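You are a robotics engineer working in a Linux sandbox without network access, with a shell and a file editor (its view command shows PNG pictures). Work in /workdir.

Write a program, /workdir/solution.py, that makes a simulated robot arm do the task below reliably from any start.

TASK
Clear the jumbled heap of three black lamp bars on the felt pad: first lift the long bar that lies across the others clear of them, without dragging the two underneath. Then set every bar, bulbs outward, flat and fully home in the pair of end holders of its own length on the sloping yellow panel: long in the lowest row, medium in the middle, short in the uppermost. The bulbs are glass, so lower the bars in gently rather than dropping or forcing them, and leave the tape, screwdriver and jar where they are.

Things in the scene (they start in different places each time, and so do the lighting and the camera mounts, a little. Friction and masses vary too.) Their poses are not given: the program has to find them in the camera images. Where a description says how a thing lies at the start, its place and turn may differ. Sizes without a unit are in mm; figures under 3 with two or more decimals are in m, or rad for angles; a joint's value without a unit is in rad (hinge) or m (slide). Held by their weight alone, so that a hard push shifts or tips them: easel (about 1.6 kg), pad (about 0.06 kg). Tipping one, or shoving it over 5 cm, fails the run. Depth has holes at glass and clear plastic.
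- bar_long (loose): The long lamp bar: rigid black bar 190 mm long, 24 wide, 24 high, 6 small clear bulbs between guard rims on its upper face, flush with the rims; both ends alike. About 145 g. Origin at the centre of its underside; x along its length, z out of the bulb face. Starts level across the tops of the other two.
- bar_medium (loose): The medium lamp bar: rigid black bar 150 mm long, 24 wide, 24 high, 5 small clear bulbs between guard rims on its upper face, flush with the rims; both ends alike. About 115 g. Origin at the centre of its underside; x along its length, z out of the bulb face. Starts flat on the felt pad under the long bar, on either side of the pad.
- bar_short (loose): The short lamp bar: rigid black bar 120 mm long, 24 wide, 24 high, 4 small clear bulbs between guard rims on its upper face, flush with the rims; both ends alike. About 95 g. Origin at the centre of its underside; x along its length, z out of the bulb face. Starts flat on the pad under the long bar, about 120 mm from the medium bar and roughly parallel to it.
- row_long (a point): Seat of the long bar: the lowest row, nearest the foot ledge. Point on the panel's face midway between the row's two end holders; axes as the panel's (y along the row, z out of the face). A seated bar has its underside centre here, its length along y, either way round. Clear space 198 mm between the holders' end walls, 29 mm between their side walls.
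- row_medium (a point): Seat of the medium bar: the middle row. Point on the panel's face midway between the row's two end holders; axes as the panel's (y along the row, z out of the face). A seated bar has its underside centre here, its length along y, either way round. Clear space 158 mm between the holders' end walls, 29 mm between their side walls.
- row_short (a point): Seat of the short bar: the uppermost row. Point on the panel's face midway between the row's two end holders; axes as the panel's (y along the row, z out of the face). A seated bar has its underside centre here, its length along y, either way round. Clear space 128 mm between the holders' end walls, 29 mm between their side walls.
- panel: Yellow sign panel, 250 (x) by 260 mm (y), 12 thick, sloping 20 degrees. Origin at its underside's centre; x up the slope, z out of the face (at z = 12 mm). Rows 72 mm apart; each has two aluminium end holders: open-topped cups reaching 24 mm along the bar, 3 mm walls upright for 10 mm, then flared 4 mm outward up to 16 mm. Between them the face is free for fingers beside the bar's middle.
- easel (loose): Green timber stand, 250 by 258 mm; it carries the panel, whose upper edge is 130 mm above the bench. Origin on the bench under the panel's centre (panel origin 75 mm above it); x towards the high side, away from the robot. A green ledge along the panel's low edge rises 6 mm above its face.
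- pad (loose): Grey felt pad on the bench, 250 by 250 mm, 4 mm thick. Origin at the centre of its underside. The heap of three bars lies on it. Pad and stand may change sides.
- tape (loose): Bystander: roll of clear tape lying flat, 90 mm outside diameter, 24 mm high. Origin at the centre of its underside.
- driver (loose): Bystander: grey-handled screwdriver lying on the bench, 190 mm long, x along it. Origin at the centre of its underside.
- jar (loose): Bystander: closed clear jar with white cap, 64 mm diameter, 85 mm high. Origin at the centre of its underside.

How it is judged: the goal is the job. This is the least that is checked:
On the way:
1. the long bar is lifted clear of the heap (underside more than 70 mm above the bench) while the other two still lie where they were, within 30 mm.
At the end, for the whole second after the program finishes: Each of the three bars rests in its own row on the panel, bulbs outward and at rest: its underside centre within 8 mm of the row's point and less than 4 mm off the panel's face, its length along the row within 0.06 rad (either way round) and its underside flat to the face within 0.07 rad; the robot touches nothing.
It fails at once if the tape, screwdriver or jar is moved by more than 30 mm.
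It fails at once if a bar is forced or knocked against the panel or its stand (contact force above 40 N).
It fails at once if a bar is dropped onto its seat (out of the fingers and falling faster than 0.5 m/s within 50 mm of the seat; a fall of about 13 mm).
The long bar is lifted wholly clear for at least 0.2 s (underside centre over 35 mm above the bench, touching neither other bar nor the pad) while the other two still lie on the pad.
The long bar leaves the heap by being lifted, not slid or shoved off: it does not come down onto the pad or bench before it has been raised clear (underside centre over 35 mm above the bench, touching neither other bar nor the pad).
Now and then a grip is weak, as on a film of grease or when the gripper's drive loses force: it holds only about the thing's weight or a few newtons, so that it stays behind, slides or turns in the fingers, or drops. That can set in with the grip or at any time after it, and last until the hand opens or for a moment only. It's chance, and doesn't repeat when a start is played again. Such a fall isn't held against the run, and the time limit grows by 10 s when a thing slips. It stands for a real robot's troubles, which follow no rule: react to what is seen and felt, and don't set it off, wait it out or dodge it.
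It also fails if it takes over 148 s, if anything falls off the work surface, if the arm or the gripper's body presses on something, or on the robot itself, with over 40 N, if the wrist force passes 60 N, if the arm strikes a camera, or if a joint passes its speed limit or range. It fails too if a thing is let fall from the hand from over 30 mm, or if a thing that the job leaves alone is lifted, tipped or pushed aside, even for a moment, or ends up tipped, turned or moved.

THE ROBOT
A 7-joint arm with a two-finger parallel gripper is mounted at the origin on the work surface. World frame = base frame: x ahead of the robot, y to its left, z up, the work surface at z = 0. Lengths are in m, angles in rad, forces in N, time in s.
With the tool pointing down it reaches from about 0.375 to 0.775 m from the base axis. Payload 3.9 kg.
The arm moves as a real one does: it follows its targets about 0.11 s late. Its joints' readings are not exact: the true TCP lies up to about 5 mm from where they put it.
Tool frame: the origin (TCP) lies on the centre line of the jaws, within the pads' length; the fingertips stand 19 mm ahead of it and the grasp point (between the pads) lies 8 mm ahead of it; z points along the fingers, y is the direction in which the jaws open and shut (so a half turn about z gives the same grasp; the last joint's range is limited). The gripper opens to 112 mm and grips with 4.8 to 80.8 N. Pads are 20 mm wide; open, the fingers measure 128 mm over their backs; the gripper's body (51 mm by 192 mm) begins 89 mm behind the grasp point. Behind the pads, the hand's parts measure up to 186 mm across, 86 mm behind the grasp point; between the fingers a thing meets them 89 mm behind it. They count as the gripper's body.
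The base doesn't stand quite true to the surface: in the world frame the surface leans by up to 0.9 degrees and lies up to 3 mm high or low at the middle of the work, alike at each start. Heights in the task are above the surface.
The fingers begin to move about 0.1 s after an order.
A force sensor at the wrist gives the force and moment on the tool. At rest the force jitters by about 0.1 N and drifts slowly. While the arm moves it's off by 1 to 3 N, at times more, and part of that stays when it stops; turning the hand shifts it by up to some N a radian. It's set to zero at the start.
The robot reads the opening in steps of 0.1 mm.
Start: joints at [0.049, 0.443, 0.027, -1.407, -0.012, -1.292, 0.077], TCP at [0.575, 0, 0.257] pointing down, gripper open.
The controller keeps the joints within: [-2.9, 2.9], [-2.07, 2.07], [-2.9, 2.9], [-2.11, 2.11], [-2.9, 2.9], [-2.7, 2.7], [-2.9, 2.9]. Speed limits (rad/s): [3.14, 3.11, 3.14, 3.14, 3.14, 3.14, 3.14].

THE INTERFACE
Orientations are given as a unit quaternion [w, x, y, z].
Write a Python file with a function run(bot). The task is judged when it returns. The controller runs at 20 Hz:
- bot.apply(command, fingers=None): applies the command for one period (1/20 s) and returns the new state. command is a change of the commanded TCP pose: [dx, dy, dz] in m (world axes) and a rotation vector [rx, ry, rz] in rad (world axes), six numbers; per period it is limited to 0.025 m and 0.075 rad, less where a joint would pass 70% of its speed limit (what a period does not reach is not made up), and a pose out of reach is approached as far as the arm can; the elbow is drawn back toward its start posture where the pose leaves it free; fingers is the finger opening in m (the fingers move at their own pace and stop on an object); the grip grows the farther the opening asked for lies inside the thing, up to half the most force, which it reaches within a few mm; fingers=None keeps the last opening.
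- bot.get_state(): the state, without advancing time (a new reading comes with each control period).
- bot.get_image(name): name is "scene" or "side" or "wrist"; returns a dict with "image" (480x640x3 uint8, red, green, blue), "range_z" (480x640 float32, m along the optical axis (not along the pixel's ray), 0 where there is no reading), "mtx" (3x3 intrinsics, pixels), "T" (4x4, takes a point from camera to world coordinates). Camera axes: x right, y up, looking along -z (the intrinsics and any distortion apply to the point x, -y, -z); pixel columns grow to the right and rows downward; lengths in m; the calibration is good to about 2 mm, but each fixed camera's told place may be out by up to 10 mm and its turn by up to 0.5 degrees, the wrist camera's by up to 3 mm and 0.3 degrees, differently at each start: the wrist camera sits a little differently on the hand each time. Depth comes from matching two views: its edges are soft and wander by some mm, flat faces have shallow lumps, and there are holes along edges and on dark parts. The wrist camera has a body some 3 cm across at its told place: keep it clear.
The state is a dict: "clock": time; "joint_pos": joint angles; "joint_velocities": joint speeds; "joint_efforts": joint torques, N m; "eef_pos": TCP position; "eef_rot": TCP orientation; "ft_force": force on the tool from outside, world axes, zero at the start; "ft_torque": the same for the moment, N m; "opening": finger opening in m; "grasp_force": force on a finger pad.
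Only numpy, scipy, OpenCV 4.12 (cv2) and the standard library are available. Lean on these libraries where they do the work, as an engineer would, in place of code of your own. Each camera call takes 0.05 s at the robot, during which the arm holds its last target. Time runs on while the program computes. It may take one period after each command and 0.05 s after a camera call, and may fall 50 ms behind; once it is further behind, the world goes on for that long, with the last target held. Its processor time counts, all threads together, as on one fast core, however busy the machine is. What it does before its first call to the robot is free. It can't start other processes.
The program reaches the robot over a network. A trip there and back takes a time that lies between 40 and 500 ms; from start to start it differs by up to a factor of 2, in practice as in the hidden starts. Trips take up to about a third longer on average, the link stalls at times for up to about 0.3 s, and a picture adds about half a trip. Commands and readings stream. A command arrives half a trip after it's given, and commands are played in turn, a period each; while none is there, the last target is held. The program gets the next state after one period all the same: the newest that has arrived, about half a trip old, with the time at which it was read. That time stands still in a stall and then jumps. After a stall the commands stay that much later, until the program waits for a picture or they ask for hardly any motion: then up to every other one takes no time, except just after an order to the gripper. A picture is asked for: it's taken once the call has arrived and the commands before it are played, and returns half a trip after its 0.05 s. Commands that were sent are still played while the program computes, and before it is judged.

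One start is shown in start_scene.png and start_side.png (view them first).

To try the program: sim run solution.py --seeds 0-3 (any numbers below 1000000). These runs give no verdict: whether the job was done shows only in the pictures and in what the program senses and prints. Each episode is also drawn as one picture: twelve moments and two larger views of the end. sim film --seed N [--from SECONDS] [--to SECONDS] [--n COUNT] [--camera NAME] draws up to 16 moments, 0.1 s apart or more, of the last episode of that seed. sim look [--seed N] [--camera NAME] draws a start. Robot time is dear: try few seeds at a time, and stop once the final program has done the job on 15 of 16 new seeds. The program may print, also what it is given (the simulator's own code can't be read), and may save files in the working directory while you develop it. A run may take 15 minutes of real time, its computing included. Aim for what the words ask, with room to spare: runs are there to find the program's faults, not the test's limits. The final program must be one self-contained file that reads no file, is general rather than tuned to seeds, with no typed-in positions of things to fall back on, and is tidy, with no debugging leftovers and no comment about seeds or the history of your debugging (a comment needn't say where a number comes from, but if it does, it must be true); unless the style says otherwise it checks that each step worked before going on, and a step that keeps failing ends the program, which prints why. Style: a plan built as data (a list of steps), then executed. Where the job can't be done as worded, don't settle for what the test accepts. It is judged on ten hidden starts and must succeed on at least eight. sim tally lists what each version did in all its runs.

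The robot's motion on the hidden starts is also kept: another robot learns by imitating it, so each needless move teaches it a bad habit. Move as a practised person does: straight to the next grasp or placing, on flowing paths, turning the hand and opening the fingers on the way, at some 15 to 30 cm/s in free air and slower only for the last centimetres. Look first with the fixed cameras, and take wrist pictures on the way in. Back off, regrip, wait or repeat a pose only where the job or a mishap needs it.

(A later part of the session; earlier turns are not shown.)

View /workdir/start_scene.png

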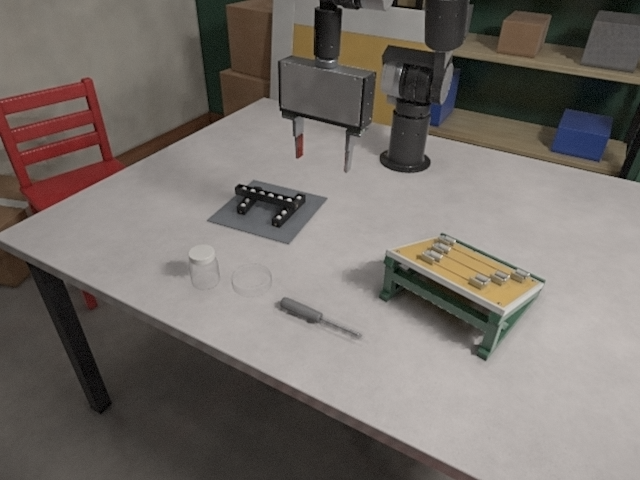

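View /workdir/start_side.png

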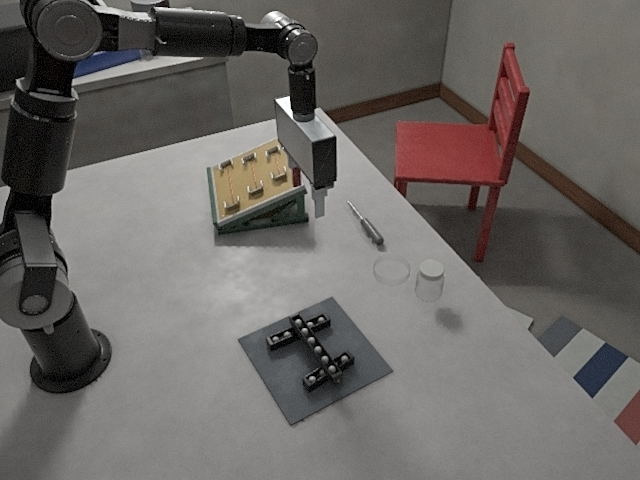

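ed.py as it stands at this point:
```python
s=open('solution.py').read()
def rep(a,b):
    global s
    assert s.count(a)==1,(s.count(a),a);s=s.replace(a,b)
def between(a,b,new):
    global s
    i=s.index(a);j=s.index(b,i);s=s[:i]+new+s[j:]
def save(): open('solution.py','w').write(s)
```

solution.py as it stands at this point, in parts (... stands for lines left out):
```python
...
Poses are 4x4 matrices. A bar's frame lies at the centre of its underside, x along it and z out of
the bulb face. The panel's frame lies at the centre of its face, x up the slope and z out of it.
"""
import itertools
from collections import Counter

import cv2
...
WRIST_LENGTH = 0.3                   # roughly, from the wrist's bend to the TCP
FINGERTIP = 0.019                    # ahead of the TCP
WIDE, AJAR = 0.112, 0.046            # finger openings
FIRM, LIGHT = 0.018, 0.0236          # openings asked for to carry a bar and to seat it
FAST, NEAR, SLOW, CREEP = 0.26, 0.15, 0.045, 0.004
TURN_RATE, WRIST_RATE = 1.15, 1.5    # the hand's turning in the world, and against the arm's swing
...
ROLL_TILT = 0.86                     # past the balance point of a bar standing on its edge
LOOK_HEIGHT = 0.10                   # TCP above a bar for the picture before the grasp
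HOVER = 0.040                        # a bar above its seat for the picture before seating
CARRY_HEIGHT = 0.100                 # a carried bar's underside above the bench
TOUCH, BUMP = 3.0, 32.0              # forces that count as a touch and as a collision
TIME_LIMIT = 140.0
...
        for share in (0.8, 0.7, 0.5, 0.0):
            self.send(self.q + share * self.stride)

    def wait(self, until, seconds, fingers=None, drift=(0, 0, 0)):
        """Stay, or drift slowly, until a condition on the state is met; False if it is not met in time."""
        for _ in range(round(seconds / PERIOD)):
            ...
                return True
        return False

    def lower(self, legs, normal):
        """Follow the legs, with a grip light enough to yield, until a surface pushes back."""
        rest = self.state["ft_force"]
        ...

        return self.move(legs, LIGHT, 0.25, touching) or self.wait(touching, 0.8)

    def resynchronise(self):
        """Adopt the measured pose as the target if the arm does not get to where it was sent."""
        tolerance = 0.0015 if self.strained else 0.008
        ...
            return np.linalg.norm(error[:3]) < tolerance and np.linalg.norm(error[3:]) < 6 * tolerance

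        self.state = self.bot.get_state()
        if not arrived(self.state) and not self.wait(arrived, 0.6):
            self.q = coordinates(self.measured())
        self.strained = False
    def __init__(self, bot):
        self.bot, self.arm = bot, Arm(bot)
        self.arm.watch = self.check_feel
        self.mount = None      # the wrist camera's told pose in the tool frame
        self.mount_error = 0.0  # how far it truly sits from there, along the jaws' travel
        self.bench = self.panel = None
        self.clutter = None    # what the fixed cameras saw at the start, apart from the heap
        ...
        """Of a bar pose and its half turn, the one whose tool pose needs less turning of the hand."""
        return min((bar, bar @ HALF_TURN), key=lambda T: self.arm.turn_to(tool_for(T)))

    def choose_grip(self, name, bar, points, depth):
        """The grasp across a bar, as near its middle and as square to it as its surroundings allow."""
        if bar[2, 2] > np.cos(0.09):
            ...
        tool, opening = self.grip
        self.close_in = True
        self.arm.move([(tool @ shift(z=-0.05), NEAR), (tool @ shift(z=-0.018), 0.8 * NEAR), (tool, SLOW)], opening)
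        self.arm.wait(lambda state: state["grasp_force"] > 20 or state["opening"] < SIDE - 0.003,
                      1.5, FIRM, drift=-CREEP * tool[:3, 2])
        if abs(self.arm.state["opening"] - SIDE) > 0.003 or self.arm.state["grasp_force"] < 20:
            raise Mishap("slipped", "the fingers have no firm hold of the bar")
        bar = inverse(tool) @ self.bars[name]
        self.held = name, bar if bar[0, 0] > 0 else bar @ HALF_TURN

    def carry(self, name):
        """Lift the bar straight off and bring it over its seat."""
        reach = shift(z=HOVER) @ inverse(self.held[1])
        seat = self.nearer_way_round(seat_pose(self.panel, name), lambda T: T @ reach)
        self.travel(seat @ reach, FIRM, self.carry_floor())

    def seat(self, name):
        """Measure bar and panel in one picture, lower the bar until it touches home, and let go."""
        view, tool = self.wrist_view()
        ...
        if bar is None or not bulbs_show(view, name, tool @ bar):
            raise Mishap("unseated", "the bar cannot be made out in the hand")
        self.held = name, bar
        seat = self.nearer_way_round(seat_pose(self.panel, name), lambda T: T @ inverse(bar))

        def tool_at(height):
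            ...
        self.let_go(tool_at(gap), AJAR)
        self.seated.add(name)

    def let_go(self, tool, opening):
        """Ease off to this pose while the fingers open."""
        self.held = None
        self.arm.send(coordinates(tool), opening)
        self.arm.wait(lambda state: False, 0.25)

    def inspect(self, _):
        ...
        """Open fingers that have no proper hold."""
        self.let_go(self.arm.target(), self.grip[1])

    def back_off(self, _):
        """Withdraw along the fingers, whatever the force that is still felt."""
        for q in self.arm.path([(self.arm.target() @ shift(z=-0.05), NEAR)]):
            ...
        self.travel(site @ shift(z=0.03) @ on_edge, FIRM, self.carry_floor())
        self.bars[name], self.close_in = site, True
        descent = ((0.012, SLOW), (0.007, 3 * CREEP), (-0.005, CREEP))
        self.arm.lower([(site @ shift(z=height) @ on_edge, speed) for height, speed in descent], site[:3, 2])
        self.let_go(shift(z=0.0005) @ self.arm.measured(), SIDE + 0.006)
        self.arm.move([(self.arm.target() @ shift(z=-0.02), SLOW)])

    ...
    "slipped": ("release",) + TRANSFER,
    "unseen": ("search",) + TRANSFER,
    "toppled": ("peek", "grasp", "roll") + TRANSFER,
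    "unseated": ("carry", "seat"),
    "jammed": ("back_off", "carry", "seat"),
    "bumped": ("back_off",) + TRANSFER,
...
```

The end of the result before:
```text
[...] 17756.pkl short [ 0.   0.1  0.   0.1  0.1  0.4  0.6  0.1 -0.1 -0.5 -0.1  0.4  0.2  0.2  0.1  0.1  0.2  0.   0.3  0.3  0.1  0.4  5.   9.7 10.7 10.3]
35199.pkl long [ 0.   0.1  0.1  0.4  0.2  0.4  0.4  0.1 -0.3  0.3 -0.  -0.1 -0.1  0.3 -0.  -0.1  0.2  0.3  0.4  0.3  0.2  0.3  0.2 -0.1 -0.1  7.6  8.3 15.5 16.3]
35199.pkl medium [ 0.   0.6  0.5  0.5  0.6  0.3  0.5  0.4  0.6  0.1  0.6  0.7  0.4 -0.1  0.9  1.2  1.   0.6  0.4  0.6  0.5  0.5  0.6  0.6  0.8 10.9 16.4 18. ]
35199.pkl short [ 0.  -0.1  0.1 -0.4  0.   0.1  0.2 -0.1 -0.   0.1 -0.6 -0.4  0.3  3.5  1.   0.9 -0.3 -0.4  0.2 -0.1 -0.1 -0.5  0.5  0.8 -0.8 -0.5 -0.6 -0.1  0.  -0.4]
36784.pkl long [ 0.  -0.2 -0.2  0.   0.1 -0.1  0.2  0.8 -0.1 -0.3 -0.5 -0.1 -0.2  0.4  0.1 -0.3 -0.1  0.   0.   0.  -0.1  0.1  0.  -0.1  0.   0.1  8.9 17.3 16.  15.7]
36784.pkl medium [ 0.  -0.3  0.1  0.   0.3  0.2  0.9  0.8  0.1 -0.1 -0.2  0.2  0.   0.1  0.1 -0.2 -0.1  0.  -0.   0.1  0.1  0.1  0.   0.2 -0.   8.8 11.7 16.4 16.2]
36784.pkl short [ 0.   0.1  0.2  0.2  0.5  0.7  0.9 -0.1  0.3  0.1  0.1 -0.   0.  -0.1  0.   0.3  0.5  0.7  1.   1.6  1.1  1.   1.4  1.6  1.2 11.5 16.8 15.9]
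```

```bash
cd /workdir; cat > dev_err.py <<'E'
import pickle,numpy as np,glob,sys
np.set_printoptions(precision=1,suppress=True,linewidth=200,sign=' ')
from scipy.spatial.transform import Rotation as R
H=np.array([30,25,20,16,13,10,8,6,4,2]);A=[];B=[]
for f in sys.argv[1:]:
  pics,log=pickle.load(open(f,'rb'))
  for nm in('long','medium','short'):
    I=[i for i,l in enumerate(log) if l[3]==('seat',nm)]
    if I[-1]-I[0]!=len(I)-1: continue
    P=np.array([log[i][2]['eef_pos'] for i in I])*1e3;M=R.from_quat(np.roll(log[I[-1]][2]['eef_rot'],-1)).as_matrix();n=-M[:,2];u=M[:,1]*np.sign(M[2,1]);w=np.cross(n,u)
    d=P-P[-1];h=np.minimum.accumulate(d@n);a=np.interp(-H,-h,d@u);b=np.interp(-H,-h,d@w);A.append(a);B.append(b);print(f[-9:],nm[:4],a,b,len(I))
print(H);print(np.mean(A,0),np.std(A,0));print(np.mean(B,0),np.std(B,0))
E
python3 dev_err.py data/run_?????.pkl data/run_94[67]1* data/run_9489* data/run_9486*
```

```text
12683.pkl long [ 2.7  1.8  1.3  1.3  1.2  1.1  0.9  0.7  0.6  0.2] [-0.1 -0.1 -0.2 -0.2 -0.2 -0.2 -0.1 -0.1 -0.2 -0.1] 54
12683.pkl medi [ 2.9  2.   1.3  1.1  1.   0.8  0.8  0.8  0.6 -0. ] [ 0.6  0.7  0.6  0.5  0.5  0.5  0.5  0.5  0.5  0.4] 50
12683.pkl shor [-1.7 -1.8 -1.2 -0.7 -0.4 -0.3 -0.3 -0.3 -0.2 -0.1] [-0.9 -0.4 -0.1  0.1  0.1  0.1  0.1  0.1  0.1  0.1] 55
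14191.pkl long [ 0.1 -0.3 -0.6 -2.1 -1.7 -1.5 -1.5 -1.1 -0.5 -0.1] [ 1.8  0.7  0.   0.3 -0.8 -1.9 -2.4 -1.7 -0.6 -0. ] 60
14191.pkl medi [-0.1 -0.2 -0.6 -1.8 -1.3 -0.7 -0.6 -0.4 -0.2 -0. ] [ 0.6  0.6  0.6  0.5 -0.3 -0.4 -0.2 -0.1 -0.   0. ] 59
14191.pkl shor [ 1.   0.6  0.1 -0.5 -1.7 -1.1 -0.8 -0.5 -0.3 -0.1] [ 0.2  0.4  0.6  0.4 -0.1 -0.8 -0.6 -0.3 -0.2 -0. ] 58
17009.pkl medi [ 0.5  0.2 -0.1 -0.1 -0.1 -0.  -0.  -0.1 -0.1 -0. ] [-1.8 -0.6  0.2  0.2  0.  -0.   0.   0.   0.   0. ] 49
17009.pkl shor [ 1.6  0.9  0.3  0.1  0.1  0.  -0.   0.   0.3  0.1] [ 0.4  0.3  0.1  0.1  0.1  0.2  0.3  0.4  0.7  0.3] 55
17756.pkl long [-2.7 -1.1  0.3  0.6  1.1  1.7  2.1  2.1  0.8 -0.8] [ 4.6  3.9  2.6  1.2  0.2 -0.7 -1.3 -1.7 -1.4 -1.7] 55
17756.pkl medi [-1.2 -1.8 -1.2 -1.1 -0.2  0.3  0.1  0.   0.1  0. ] [-0.9  0.6  0.6  1.1  0.5 -0.2 -0.1 -0.1 -0.2 -0.1] 56
17756.pkl shor [ 0.7  0.3  0.2  0.3  0.4  0.3  0.2  0.2  0.1  0.1] [ 2.   1.4  0.4  0.  -0.1 -0.1 -0.2 -0.2 -0.2 -0.1] 51
35199.pkl long [-2.8 -1.8 -1.  -0.5 -0.2 -0.2 -0.2 -0.2 -0.1 -0.1] [ 1.1  0.8  0.5  0.4  0.3  0.2  0.2  0.2  0.1  0. ] 57
35199.pkl medi [-0.6  0.4  0.1 -1.7 -1.   0.9  1.5  1.6  1.5  0.2] [ 1.6  2.2  1.8  1.2  0.1  1.4  1.7  0.6 -0.3 -0. ] 56
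36784.pkl long [-0.9 -1.6 -0.7 -0.3 -0.3 -0.3 -0.3 -0.2 -0.1 -0.1] [-0.6 -1.9 -1.7 -1.3 -0.9 -0.5 -0.4 -0.3 -0.2 -0.1] 59
36784.pkl medi [-2.5 -0.9 -0.3 -1.  -0.4  0.6  0.8  0.5  0.1  0.1] [-1.3 -2.1 -1.6  0.7  0.4 -1.4 -1.6 -0.9 -0.2 -0. ] 57
36784.pkl shor [ 0.5  0.7  0.6 -0.7 -0.7 -0.4 -0.3 -0.3 -0.3 -0.2] [-2.2 -2.2 -1.2  1.9  2.1  1.4  0.8  0.4  0.1  0. ] 56
71358.pkl long [ 3.1  2.8  1.4 -0.2  0.1  1.   1.2  0.7  0.3  0.1] [ 3.   2.7  1.9  2.3  1.6 -0.  -0.6 -0.5 -0.2 -0.1] 59
71358.pkl medi [-1.6 -0.6 -0.4 -1.   0.   0.8  0.7  0.3  0.1  0. ] [-0.9 -1.4 -0.8  1.1 -0.2 -1.5 -1.4 -0.7 -0.1 -0. ] 59
71358.pkl shor [ 1.   1.3  1.4  1.   1.1  0.9  0.3 -0.4 -1.4 -0.4] [ 1.5  1.6  1.3  0.5  0.2 -0.2 -0.4 -0.7 -1.2 -0.4] 60
89412.pkl long [-0.4 -0.4 -0.3 -0.1 -0.2 -0.3 -0.3 -0.4 -0.  -0.2] [ 0.2  0.3  0.5  0.4 -0.1 -0.2 -0.2 -0.2 -0.2  0.1] 61
89412.pkl medi [-0.6 -0.7 -1.5 -1.1  1.3  2.5  2.4  2.   0.8  0.2] [-1.5 -1.  -0.9  1.8  3.2  3.3  2.   0.6  0.3  0.1] 57
89412.pkl shor [ 1.2  0.4 -0.1 -0.2 -0.5 -1.  -1.4 -1.9 -2.5 -0.6] [-0.4 -0.2 -0.1 -0.1  0.2  0.4  0.6  0.8  1.1  0.3] 56
86600.pkl long [-0.4  0.1 -0.1  0.9  1.   0.5  0.3  0.2  0.1 -0. ] [ 1.4 -0.2 -0.6 -0.7 -0.6 -0.2 -0.2 -0.2 -0.2 -0. ] 56
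86600.pkl medi [ 0.2 -0.2  0.3 -0.2 -0.3 -0.3 -0.2 -0.1 -0.  -0.1] [-0.8 -0.7 -1.1  0.7  1.   0.6  0.2 -0.  -0.1 -0. ] 56
86600.pkl shor [ 1.7  0.8  0.1 -0.2  0.3  0.7  0.6  0.5  0.4  0.1] [ 0.7  1.5  1.3  1.6  0.4 -0.7 -0.7 -0.6 -0.5 -0.3] 57
[ 30  25  20  16  13  10   8   6   4   2]
[ 0.1  0.  -0.  -0.3 -0.1  0.2  0.2  0.1  0.  -0.1] [ 1.6  1.2  0.8  0.9  0.8  0.9  0.9  0.9  0.7  0.2]
[ 0.3  0.3  0.2  0.6  0.3 -0.  -0.2 -0.2 -0.1 -0.1] [ 1.5  1.4  1.1  0.8  0.9  1.   0.9  0.6  0.5  0.4]
```

```bash
cd /workdir; python3 - <<'E'
from ed import *
between("    def wait(self","    def path(",'''    def wait(self, seconds, until=None, fingers=None, drift=(0, 0, 0)):
        """Stay, or drift slowly, for this long at most. True if the condition ended it."""
        for _ in range(round(seconds / PERIOD)):
            self.step(self.q + PERIOD * np.r_[drift, 0, 0, 0], fingers)
            if until and until(self.state):
                return True
        return False

''')
between("    def lower(self","    def resynchronise",'''    def lower(self, home, normal, descent, band):
        """Lower a bar along a normal towards a tool pose, with a grip light enough to yield.

        descent lists (height above home, speed). Within band of home a touch ends it; higher up only a
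        lasting push does, since a brush guides the bar in. Gives the height reached, or None if nothing is felt.
        """
        rest, pushes = self.state["ft_force"], []

        def height():
            return (self.state["eef_pos"] - home[:3, 3]) @ normal

        def stopped(state):
            pushes.append((state["ft_force"] - rest) @ normal)
            return pushes[-1] > TOUCH if height() < band else min(pushes[-4:]) > 2 * TOUCH

        legs = [(shift(*(rise * normal)) @ home, speed) for rise, speed in descent]
        return height() if self.move(legs, LIGHT, 0.25, stopped) or self.wait(0.8, stopped) else None

''')
rep("self.wait(arrived, 0.6)","self.wait(0.6, arrived)")
rep('''        self.arm.wait(lambda state: state["grasp_force"] > 20 or state["opening"] < SIDE - 0.003,
                      1.5, FIRM, drift=-CREEP * tool[:3, 2])''','''        self.arm.wait(1.5, lambda state: state["grasp_force"] > 20 or state["opening"] < SIDE - 0.003,
                      FIRM, drift=-1.7 * CREEP * tool[:3, 2])''')
rep("self.arm.wait(lambda state: False, 0.25)","self.arm.wait(0.25)")
between("    def carry(self","    def seat(self",'''    def carry(self, name):
        """Lift the bar straight off and bring it over its seat."""
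        self.travel(self.over_seat(name, HOVER), FIRM, self.carry_floor())

''')
between("        seat = self.nearer_way_round(seat_pose(self.panel, name), lambda T: T @ inverse(bar))","    def let_go",'''        self.bars[name], self.close_in = seat_pose(self.panel, name), True
        descent = ((HOLDER_HEIGHT + 0.007, 1.5 * SLOW), (0.005, 0.5 * SLOW), (0.002, 3 * CREEP), (-0.003, CREEP))
        gap = self.arm.lower(self.over_seat(name, 0), self.panel[:3, 2], descent, HOME_GAP)
        if gap is None:
            raise Mishap("slipped", "the grip gave way before the seat was felt")
        if gap > HOME_GAP:
            raise Mishap("unseated", f"the bar is caught {1000 * gap:.0f} mm above its seat")
        self.let_go(self.over_seat(name, gap), AJAR)
        self.seated.add(name)

''')
rep('''    def choose_grip(''','''    def over_seat(self, name, height):
        """The tool pose that holds the bar at this height over its seat."""
        hold = shift(z=height) @ inverse(self.held[1])
        return self.nearer_way_round(seat_pose(self.panel, name), lambda T: T @ hold) @ hold

    def choose_grip(''')
rep('''    def back_off(self''','''    def lift_out(self, name):
        """Take a bar that has not gone home straight back to where it can be measured."""
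        self.arm.move([(self.over_seat(name, HOVER), 2 * SLOW)], FIRM)

    def back_off(self''')
rep('"unseated": ("carry", "seat")','"unseated": ("lift_out", "seat")')
rep("        self.arm.lower([(site @ shift(z=height) @ on_edge, speed) for height, speed in descent], site[:3, 2])\n","        self.arm.lower(site @ on_edge, site[:3, 2], descent, 0.012)\n")
rep("0.018, 0.0236 ","0.018, 0.0237 ")
rep("CARRY_HEIGHT = 0.100","HOME_GAP = 0.003                     # a touch this near the measured seat is the seat\nCARRY_HEIGHT = 0.100")
rep('''        self.mount = None      # the wrist camera's told pose in the tool frame
        self.mount_error = 0.0  # how far''','''        self.mount = None      # the wrist camera's told pose in the tool frame
        self.mount_error = 0   # how far''')
rep("import itertools\n","import itertools\n")
save()
E
sed -n '1,/^# --* motion/p' solution.py; cat solution.py tail.py | sed 's/^VERB=False/VERB=False/; s/>20 or VERB/>14 or VERB/' > dev.py; sim run dev.py --seeds 17-20 | grep -v 'picture\|held'
```

```text
"""Take three lamp bars off their heap and seat them in the holders of the sloping panel.

The job is a list of steps (PLAN) that run() works through. Every step checks its own result; one
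that goes wrong raises Mishap, and REMEDIES names the steps that are put in ahead of the rest.

Poses are 4x4 matrices. A bar's frame lies at the centre of its underside, x along it and z out of
the bulb face. The panel's frame lies at the centre of its face, x up the slope and z out of it.
"""
import itertools
from collections import Counter

import cv2
import numpy as np
from scipy.ndimage import convolve1d, map_coordinates
from scipy.optimize import least_squares, linear_sum_assignment
from scipy.spatial import cKDTree
from scipy.spatial.transform import Rotation

# ---------------------------------------------------------------------------------- the things

LENGTH = {"long": 0.190, "medium": 0.150, "short": 0.120}
BULBS = {"long": 6, "medium": 5, "short": 4}
ROW = {"long": -0.072, "medium": 0.0, "short": 0.072}  # up the slope from the panel's centre
SIDE = 0.024                                           # a bar's width and height
RIM, CAP, FLOOR = 0.003, 0.008, 0.0085                 # walls of the trough round the bulbs
BULB_RADIUS, BULB_PITCH = 0.0078, 0.0286
PANEL_HALF = np.array([0.125, 0.130])
YELLOW_HALF = np.array([0.119, 0.124])                 # the face inside its white border
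HOLDER_HEIGHT = 0.016

# ------------------------------------------------------------------------------------ the robot

PERIOD = 0.05
JOINT_RANGE = np.array([2.9, 2.07, 2.9, 2.11, 2.9, 2.7, 2.9])
STRAIN_SPEED = 2.0                   # joint speed near which the controller cuts commands short
REACH = 0.375, 0.775                 # from the base axis
WRIST_LENGTH = 0.3                   # roughly, from the wrist's bend to the TCP
FINGERTIP = 0.019                    # ahead of the TCP
WIDE, AJAR = 0.112, 0.046            # finger openings
FIRM, LIGHT = 0.018, 0.0237          # openings asked for to carry a bar and to seat it
FAST, NEAR, SLOW, CREEP = 0.26, 0.15, 0.045, 0.004
TURN_RATE, WRIST_RATE = 1.15, 1.5    # the hand's turning in the world, and against the arm's swing
VIA_SHARES = 0.3, 0.75               # where along a flight its height is set
WRIST_RANGE = 2.55                   # the hand's turn away from the arm's own direction
GRIP_DEPTH, ROLL_DEPTH = 0.016, 0.010  # fingertips below a bar's top, to carry it and to roll it
ROLL_TILT = 0.86                     # past the balance point of a bar standing on its edge
LOOK_HEIGHT = 0.10                   # TCP above a bar for the picture before the grasp
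HOVER = 0.040                        # a bar above its seat for the picture before seating
HOME_GAP = 0.003                     # a touch this near the measured seat is the seat
CARRY_HEIGHT = 0.100                 # a carried bar's underside above the bench
TOUCH, BUMP = 3.0, 32.0              # forces that count as a touch and as a collision
TIME_LIMIT = 140.0
MAX_MISHAPS = 8                      # for each bar

UP = np.array([0.0, 0.0, 1.0])


class Mishap(Exception):
    """A step did not work; its kind selects the remedy."""

    def __init__(self, kind, why):
        super().__init__(why)
        self.kind = kind


# ------------------------------------------------------------------------------------- geometry

def unit(v):
    return v / np.linalg.norm(v)


def pose(position=(0, 0, 0), rotvec=(0, 0, 0)):
    T = np.eye(4)
    T[:3, :3] = cv2.Rodrigues(np.array(rotvec, float))[0]
    T[:3, 3] = position
    return T


def shift(x=0.0, y=0.0, z=0.0):
    return pose((x, y, z))


def frame(origin, x, z):
    """The pose with this z axis and its x axis as near to x as can be."""
    z = unit(z)
    x = unit(x - z * (x @ z))
    T = np.eye(4)
    T[:3] = np.c_[x, np.cross(z, x), z, origin]
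    return T


def inverse(T):
    return np.linalg.inv(T)


def to_local(T, points):
    return (points - T[:3, 3]) @ T[:3, :3]


def to_world(T, points):
    return points @ T[:3, :3].T + T[:3, 3]


HALF_TURN = pose(rotvec=(0, 0, np.pi))
FACE_DOWN = pose(rotvec=(np.pi, 0, 0))
# Tool poses in a bar's frame from which the wrist camera sees all of it; the second allows for a poor guess.
VANTAGE = shift(-0.035, 0, SIDE + LOOK_HEIGHT) @ FACE_DOWN
WIDE_VANTAGE = shift(-0.06, 0, SIDE + LOOK_HEIGHT + 0.04) @ FACE_DOWN


def box_distance(points, centre, half):
    """Signed distance to an axis-aligned box."""
    d = np.abs(points - centre) - half
    return np.linalg.norm(np.maximum(d, 0), axis=-1) + np.minimum(d.max(axis=-1), 0)


def fit_plane(points, start, tolerances):
    """Fit a plane to the points ever closer to it, beginning with the xy plane of start."""
    T = start
    for tolerance in tolerances:
        near = points[np.abs(to_local(T, points)[:, 2]) < tolerance].astype(float)
        if len(near) < 50:
            return None
        centre = near.mean(axis=0)
        normal = np.linalg.eigh(np.cov(near.T))[1][:, 0]
        normal *= np.sign(normal[2])
        T = frame(T[:3, 3] + normal * ((centre - T[:3, 3]) @ normal), T[:3, 0], normal)
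    return T


def thin(points, cell):
    """One point for each occupied cube of a grid."""
    keys = np.floor(points / cell).astype(np.int64) @ [1 << 40, 1 << 20, 1]
    return points[np.unique(keys, return_index=True)[1]].astype(float)


# ------------------------------------------------------------------------ models of the things

def rolled(bar, angle):
    """A bar's pose after a roll about its own middle line."""
    return bar @ pose((0, 0, SIDE / 2), (angle, 0, 0)) @ shift(z=-SIDE / 2)


def bulb_places(name):
    return BULB_PITCH * (np.arange(BULBS[name]) - (BULBS[name] - 1) / 2)


def top_face(stations):
    """Points across a bar's upper face, at these places along it."""
    return np.array([(x, y, SIDE) for x in stations for y in np.linspace(-0.008, 0.008, 5)])


def block_distance(name, points):
    """Signed distance to a bar's outline, for points in its frame."""
    return box_distance(points, (0, 0, SIDE / 2), (LENGTH[name] / 2, SIDE / 2, SIDE / 2))


def bar_distance(name, points):
    """Signed distance to a bar with its trough and bulbs, for points in its frame."""
    trough = box_distance(points, (0, 0, FLOOR + SIDE), (LENGTH[name] / 2 - CAP, SIDE / 2 - RIM, SIDE))
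    along = np.abs(points[:, :1] - bulb_places(name)).min(axis=1)
    bulbs = np.sqrt(along ** 2 + points[:, 1] ** 2 + (points[:, 2] - SIDE + BULB_RADIUS) ** 2) - BULB_RADIUS
    return np.minimum(np.maximum(block_distance(name, points), -trough), bulbs)


def seat_pose(panel, name):
    return panel @ pose((ROW[name], 0, 0), (0, 0, np.pi / 2))


def is_seated(panel, name, bar):
    offset = inverse(seat_pose(panel, name)) @ bar
    return (np.linalg.norm(offset[:2, 3]) < 0.007 and abs(offset[2, 3]) < 0.003
            and abs(offset[1, 0]) < 0.05 and abs(offset[2, 0]) < 0.035 and offset[2, 2] > 0.99)


def on_easel(panel, points):
    """Which points belong to the stand, the panel or its holders."""
    x, y, z = to_local(panel, points).T
    ledge = x < 0.003 - PANEL_HALF[0]
    mask = (np.abs(x) < PANEL_HALF[0] + 0.018) & (np.abs(y) < PANEL_HALF[1] + 0.006) & (z < 0.005 + 0.004 * ledge)
    for name, length in LENGTH.items():
        across, along = np.abs(x - ROW[name]), np.abs(y) - length / 2
        cup = (across < 0.025) & (along > -0.024) & (along < 0.015) & (z < HOLDER_HEIGHT + 0.003)
        mask |= cup & ((across > 0.0135) | (along > 0.003))
    return mask


def easel_shell(panel, height):
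    """Points that wrap the easel: a lid at this height over the face, and a skirt under its edge."""
    x, y = np.meshgrid(np.linspace(-PANEL_HALF[0] - 0.012, PANEL_HALF[0], 19),
                       np.linspace(-PANEL_HALF[1], PANEL_HALF[1], 19))
    lid = to_world(panel, np.stack([x, y, np.full_like(x, height)], axis=-1))
    edge = np.vstack([lid[0], lid[-1], lid[:, 0], lid[:, -1]])
    return np.vstack([lid.reshape(-1, 3)] + [edge * (1, 1, share) for share in (0.2, 0.4, 0.6, 0.8)])


def hand_distance(points, opening):
    """Distance to the fingers and the gripper's body, for points in the tool frame."""
    folded = np.stack([points[..., 0], np.abs(points[..., 1]), points[..., 2]], axis=-1)
    boxes = [((0, opening / 2 + 0.004, -0.010), (0.010, 0.004, 0.029)),
             ((0, opening / 2 + 0.008, -0.060), (0.016, 0.008, 0.021)),
             ((0, 0, -0.178), (0.026, 0.096, 0.100))]
    return np.min([box_distance(folded, centre, half) for centre, half in boxes], axis=0)


# ----------------------------------------------------------------------------------- perception

class View:
    """One camera picture, with the world point of every pixel."""

    def __init__(self, picture):
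        self.rgb, self.depth = picture["image"], picture["range_z"]
        self.K, self.T = picture["mtx"], picture["T"]
        self.hue, self.saturation, self.value = cv2.split(cv2.cvtColor(self.rgb, cv2.COLOR_RGB2HSV))
        rows, columns = self.depth.shape
        x = ((np.arange(columns) - self.K[0, 2]) / self.K[0, 0]).astype(np.float32)
        y = ((self.K[1, 2] - np.arange(rows)) / self.K[1, 1]).astype(np.float32)
        rays = cv2.merge([x * self.depth, y[:, None] * self.depth, -self.depth])
        self.points = cv2.transform(rays, self.T[:3])
        reach = cv2.magnitude(self.points[..., 0], self.points[..., 1])
        self.valid = (self.depth > 0) & (reach > 0.25) & (reach < 0.95) & (self.points[..., 0] > 0.15)
        self.valid &= (self.points[..., 2] > -0.03) & (self.points[..., 2] < 0.22)

    def sample(self, image, points, order=1):
        """The image's values where these world points appear; 0 outside the picture."""
        x, y, z = np.moveaxis(to_local(self.T, points), -1, 0)
        pixels = [self.K[1, 2] + self.K[1, 1] * y / z, self.K[0, 2] - self.K[0, 0] * x / z]
        return map_coordinates(image, pixels, order=order, output=np.float32)

    def sees(self, points, tolerance):
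        """Which of these world points lie on the surface that the camera sees."""
        return np.abs(self.sample(self.depth, points, 0) + to_local(self.T, points)[..., 2]) < tolerance

    def sees_through(self, points):
        """The share of these world points behind which the camera sees something farther off."""
        return np.mean(self.sample(self.depth, points, 0) + to_local(self.T, points)[..., 2] > 0.008)

    def covers(self, points):
        """Which of these world points lie in the picture with nothing in front of them."""
        return self.sample(self.depth, points, 0) > np.maximum(-to_local(self.T, points)[..., 2] - 0.025, 0)

    def yellow_points(self):
        return self.points[self.valid & (self.hue > 8) & (self.hue < 36) & (self.saturation > 60)]

    def bench(self):
        return fit_plane(self.points[::4, ::4][self.valid[::4, ::4]], np.eye(4), (0.025, 0.010, 0.005, 0.003))

    def correct(self, move):
        """Move the camera, and all it sees, by this much."""
        self.T = shift(*move) @ self.T
        self.points += np.float32(move)

    def heights(self, bench):
        return cv2.transform(self.points, inverse(bench)[2:3])

    def colourless(self):
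        return cv2.multiply(self.saturation, self.value, scale=1 / 255) < 16

    def dark(self, bench):
        """Which pixels are colourless and much darker than the bench."""
        on_bench = self.valid & (np.abs(self.heights(bench)) < 0.01)
        return self.colourless() & (self.value < 0.55 * np.percentile(self.value[on_bench][::7], 85))

    def off_edges(self):
        """Which pixels do not hang in the air at a large step in depth."""
        ring = np.ones((3, 3), np.uint8)
        filled = np.where(self.depth > 0, self.depth, np.float32(np.inf))
        return cv2.dilate(self.depth, ring) - cv2.erode(filled, ring) < 0.018


def rough_panel(view):
    """The panel's pose from the yellow patch in a distant view, and how far off its size is."""
    points = view.yellow_points()
    points = points[(points[:, 2] > 0.02) & (points[:, 2] < 0.16)]
    if len(points) < 300:
        return np.inf, None
    centre = np.median(points, axis=0)
    points = points[np.linalg.norm(points - centre, axis=1) < 0.22]
    plane = fit_plane(points, shift(*centre), (0.08, 0.02, 0.01))
    if plane is None:
        return np.inf, None
    plane = frame(plane[:3, 3], UP, plane[:3, 2])
    local = to_local(plane, points)
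    local = local[np.abs(local[:, 2]) < 0.01]
    low, high = np.percentile(local[:, :2], (0.3, 99.7), axis=0)
    return np.abs(high - low - 2 * YELLOW_HALF).sum(), plane @ shift(*(low + high) / 2)


def measure_panel(view, guess):
    """The panel's pose: its plane from depth, its place in the plane from the yellow face's edges."""
    points = view.yellow_points()[::7]
    points = points[(np.abs(to_local(guess, points)[:, :2]) < YELLOW_HALF).all(axis=1)]
    panel = fit_plane(points, guess, (0.025, 0.006, 0.003, 0.002))
    if panel is None:
        return None
    yellowness = view.saturation * ((view.hue > 5) & (view.hue < 42))
    normals = np.repeat([(1, 0), (-1, 0), (0, 1), (0, -1)], 40, axis=0)
    stations = normals * YELLOW_HALF + np.abs(normals[:, ::-1]) * np.tile(np.linspace(-0.11, 0.11, 40), 4)[:, None]
    for span in (0.028, 0.005):
        steps = np.arange(-span, span, 0.0005)
        flat = stations[:, None] + steps[:, None] * normals[:, None]
        probes = to_world(panel, np.dstack([flat, np.zeros(flat.shape[:2])]))
        profile = view.sample(yellowness, probes)
        clear = view.sees(probes, 0.004)
        drop = (profile[:, :-8] - profile[:, 8:]) * (clear[:, :-8] & clear[:, 8:] & clear[:, 4:-4])
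        good = drop.max(axis=1) > 30
        if good[:80].sum() < 12 or good[80:].sum() < 8:
            return None
        weight = np.maximum(drop - 0.6 * drop.max(axis=1, keepdims=True), 0)
        weight *= np.abs(np.arange(drop.shape[1]) - drop.argmax(axis=1)[:, None]) <= 6
        found = (weight[good] @ steps[4:-4]) / weight[good].sum(axis=1)
        n, s = normals[good], stations[good]
        effect = np.c_[n, n[:, 1] * s[:, 0] - n[:, 0] * s[:, 1]]
        move = np.zeros(3)
        for scale in (span / 5, span / 10):
            move = least_squares(lambda m: effect @ m - found, move, jac=lambda m: effect.copy(),
                                 loss="cauchy", f_scale=scale, gtol=None, max_nfev=15).x
        panel = panel @ pose((move[0], move[1], 0), (0, 0, move[2]))
    agree = np.abs(effect @ move - found) < 0.0015
    return panel if agree.mean() > 0.6 else None


def find_rods(points, count, radius=0.017, gap=0.05):
    """Split points into straight rods, fullest first. Gives each one's length and pose as a bar."""
    random = np.random.default_rng(0)
    points = thin(points, 0.004)
    rods = []
    while len(rods) < count and len(points) > 25:
        some = points[random.permutation(len(points))[:500]]
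        a, b = some[random.integers(len(some), size=(2, 400))]
        span = np.linalg.norm(b - a, axis=1)
        pairs = np.flatnonzero((span > 0.04) & (span < 0.2) & (np.abs(b - a)[:, 2] < 0.75 * span))[:150]
        if not len(pairs):
            break
        middles, axes = (a + b)[pairs] / 2, (b - a)[pairs] / span[pairs, None]
        offsets = some - middles[:, None]
        along = np.einsum("ijk,ik->ij", offsets, axes)
        votes = ((offsets ** 2).sum(axis=2) - along ** 2 < (0.85 * radius) ** 2) & (np.abs(along) < 0.11)
        members = some[votes[votes.sum(axis=1).argmax()]]
        for _ in range(3):
            centre = members.mean(axis=0)
            axis = np.linalg.eigh(np.cov(members.T))[1][:, 2]
            along = (points - centre) @ axis
            across = np.linalg.norm(points - centre - np.outer(along, axis), axis=1)
            run = np.sort(along[across < radius])
            run = max(np.split(run, np.flatnonzero(np.diff(run) > gap) + 1), key=len)
            members = points[(across < radius) & (along >= run[0]) & (along <= run[-1])]
            if len(members) < 20:
                return rods
        rod = frame(centre, axis, UP - axis * axis[2])
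        local = to_local(rod, members)
        top = np.percentile(local[:, 2], 90)
        low, high = np.percentile(local[local[:, 2] > top - 0.6 * radius, 0], (0.5, 99.5))
        rods.append((high - low, rod @ shift((low + high) / 2, 0, top - SIDE)))
        points = points[(across > radius + 0.004) | (along < low - 0.005) | (along > high + 0.005)]
    return rods


def fit_bar(name, points, guess, distance=bar_distance, free=(0, 1, 2, 3, 4, 5)):
    """Fit a bar's shape to the points near a guess. Gives the pose and the share of points on it.

    free picks what may change, out of the three shifts and the three turns in the bar's frame.
    """
    freedoms = np.diag([1.0, 1, 1, 60, 15, 15])[list(free)]

    def moved(m):
        return shift(z=SIDE / 2) @ pose(*np.split(m @ freedoms, 2)) @ shift(z=-SIDE / 2)

    bar, share = guess, 0.0
    for margin, scale in ((0.008, 0.002), (0.002, 0.0008)):
        local = to_local(bar, points)
        local = local[block_distance(name, local) < margin]
        if len(local) < 150:
            return bar, 0.0
        local = local[::1 + len(local) // 900]
        fit = least_squares(lambda m: distance(name, to_local(moved(m), local)), np.zeros(len(free)),
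                            loss="cauchy", f_scale=scale, ftol=1e-4, gtol=None, max_nfev=14)
        bar, share = bar @ moved(fit.x), np.mean(np.abs(fit.fun) < 0.0015)
    return bar, share


def measure_held(name, points):
    """The pose of a gripped bar from points in the tool frame; the camera sees its +x end.

    The jaws keep the bar square to themselves, so it can only have slid and pitched between them.
    """
    slab = points[np.abs(points[:, 1]) < SIDE / 2 - 0.002]
    slab = slab[::1 + len(slab) // 600]
    if len(slab) < 150:
        return None

    def fitting(bar):
        return np.mean(np.abs(bar_distance(name, to_local(bar, slab))) < 0.002)

    guesses = []
    for pitch in np.arange(-0.7, 0.71, 0.035):
        bar = FACE_DOWN @ pose(rotvec=(0, pitch, 0))
        end, _, top = np.percentile(to_local(bar, slab), 98, axis=0)
        guesses.append(bar @ shift(end + 0.001 - LENGTH[name] / 2, 0, top - SIDE))
    bar, _ = fit_bar(name, points, max(guesses, key=fitting), free=(0, 1, 2, 4))
    return bar if fitting(bar) > 0.8 else None


def bulbs_show(view, name, bar):
    """Whether bright bulbs appear on the face of a bar that this pose takes for the bulb face."""
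    places = bulb_places(name)
    spots = to_world(bar, np.array([(x, 0, SIDE - 0.003) for x in places]))
    gaps = to_world(bar, np.array([(x, 0, SIDE - 0.003) for x in (places[1:] + places[:-1]) / 2]))
    seen = view.sees(spots, 0.012)
    between = seen[1:] | seen[:-1]
    if seen.sum() < 2:
        return False
    return np.median(view.sample(view.value, spots[seen])) > 1.5 * np.median(view.sample(view.value, gaps[between]))


def fits_along(name, points, length, rod, distance):
    """Fits of a bar to a rod, from several rolls. The rod may be cut short or take in a neighbour."""
    near = points[np.linalg.norm(to_local(rod, points)[:, 1:] - (0, SIDE / 2), axis=1) < 0.025]
    some = near[::1 + len(near) // 800]
    slack = abs(length - LENGTH[name]) / 2 + 0.004
    for angle in (0, 0.4, -0.4):
        starts = [rolled(rod, angle) @ shift(x) for x in np.arange(-slack, slack + 0.001, 0.003)]
        start = max(starts, key=lambda T: np.sum(np.abs(distance(name, to_local(T, some))) < 0.002))
        yield fit_bar(name, near, start, distance)


def find_bar(view, name, points, barlike, guess):
    """The pose of the bar nearest the guess, with z out of its uppermost face, and whether it is bulbs up."""
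    rods = [rod for rod in find_rods(barlike, 5, gap=0.015) if -0.025 < rod[0] - LENGTH[name] < 0.08]
    rods.sort(key=lambda rod: np.linalg.norm((rod[1] - guess)[:2, 3]) + 2 * abs(rod[0] - LENGTH[name]))
    caps = [top_face([end * (LENGTH[name] - CAP) / 2]) for end in (-1, 1)]
    face = top_face(np.linspace(-0.45, 0.45, 12) * LENGTH[name])
    for length, rod in rods[:3]:
        for bar, share in fits_along(name, points, length, rod, bar_distance):
            if (share > 0.78 and bar[2, 2] > 0.7 and bulbs_show(view, name, bar)
                    and all(view.sees_through(to_world(bar, cap)) < 0.5 for cap in caps)):
                return bar, True
        bar, share = max(fits_along(name, points, length, rod, block_distance), key=lambda fit: fit[1])
        bar = max((rolled(bar, i * np.pi / 2) for i in range(4)), key=lambda T: T[2, 2])
        if share > 0.75 and view.sees_through(to_world(bar, face)) < 0.1:
            return bar, False
    return None, False


# --------------------------------------------------------------------------------------- motion
seed 17: ran (37.33 s, 0.46 s of it while the program computed)
  peaks (forces smoothed over 0.04 s; joint_speed as a share of its limit): {'wrist_N': 13.05, 'joint_speed': 0.43}
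  printed:
       12.0 seat long F 11.3 grip med 10
       23.6 seat medium F 13.3 grip med 11
       34.1 seat short F 13.1 grip med 10
            seat offset long [-1.7, 0.6, -0.3, -1.0, 0.1, 0.2]
            seat offset medium [-0.8, -0.7, -0.3, -2.2, -0.0, -0.1]
            seat offset short [-0.5, -0.9, -0.3, -2.8, -0.1, -0.2]
    All three bars are seated.
    data/run_115719.pkl
seed 18: ran (37.94 s, 0.28 s of it while the program computed)
  peaks (forces smoothed over 0.04 s; joint_speed as a share of its limit): {'wrist_N': 12.19, 'joint_speed': 0.69}
  printed:
       12.2 seat long F 11.7 grip med 9
       23.9 seat medium F 10.8 grip med 8
       34.7 seat short F 12.3 grip med 9
            seat offset long [0.3, 0.2, -0.3, -2.4, -0.1, -0.0]
            seat offset medium [0.3, -0.9, -0.3, -2.6, 0.1, -0.4]
            seat offset short [0.4, -0.5, -0.4, 0.5, 0.1, -0.4]
    All three bars are seated.
    data/run_119785.pkl
seed 19: ran (43.13 s, 0.41 s of it while the program computed)
  peaks (forces smoothed over 0.04 s; joint_speed as a share of its limit): {'wrist_N': 11.76, 'joint_speed': 0.47}
  printed:
       13.9 seat long F 11.8 grip med 10
       27.2 seat medium F 10.7 grip med 10
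       39.6 seat short F 11.7 grip med 10
            seat offset long [1.0, -1.0, -0.2, -1.5, 0.0, -0.1]
            seat offset medium [-0.1, -1.1, -0.4, -2.7, -0.0, 0.1]
            seat offset short [0.1, -0.5, -0.2, 2.3, 0.1, -0.3]
    All three bars are seated.
    data/run_120417.pkl
seed 20: ran (45.18 s, 0.65 s of it while the program computed)
  peaks (forces smoothed over 0.04 s; joint_speed as a share of its limit): {'wrist_N': 13.28, 'joint_speed': 0.67}
  printed:
       12.9 seat long F 13.5 grip med 10
       24.4 seat medium F 12.9 grip med 10
       36.4 seat short F 12.5 grip med 10
            seat offset long [1.3, -0.5, -0.4, -0.3, -0.0, 0.1]
            seat offset medium [1.0, -1.0, -0.4, -1.7, -0.2, 0.4]
            seat offset short [0.1, 0.3, -0.3, 2.4, -0.1, 0.0]
    38.4 s, inspect scene: not home: medium
            seat offset medium [0.7, -1.6, -0.3, -1.7, -0.2, 0.2]
            seat offset long [1.3, -1.5, -0.3, -2.9, -0.1, 0.1]
            seat offset medium [1.0, -1.1, -0.3, -1.7, -0.1, 0.2]
            seat offset short [-0.3, -0.9, -0.1, -3.2, -0.1, 0.3]
    41.2 s, inspect scene: not home: medium
            seat offset medium [0.8, -1.5, -0.2, -2.9, 0.1, 0.0]
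            seat offset long [1.1, -1.1, -0.3, -1.9, 0.0, 0.2]
            seat offset medium [1.1, -0.9, -0.2, -1.7, -0.1, 0.1]
            seat offset short [-0.3, -0.6, -0.2, -2.5, -0.2, 0.2]
    All three bars are seated.
    data/run_120419.pkl
4 run
```

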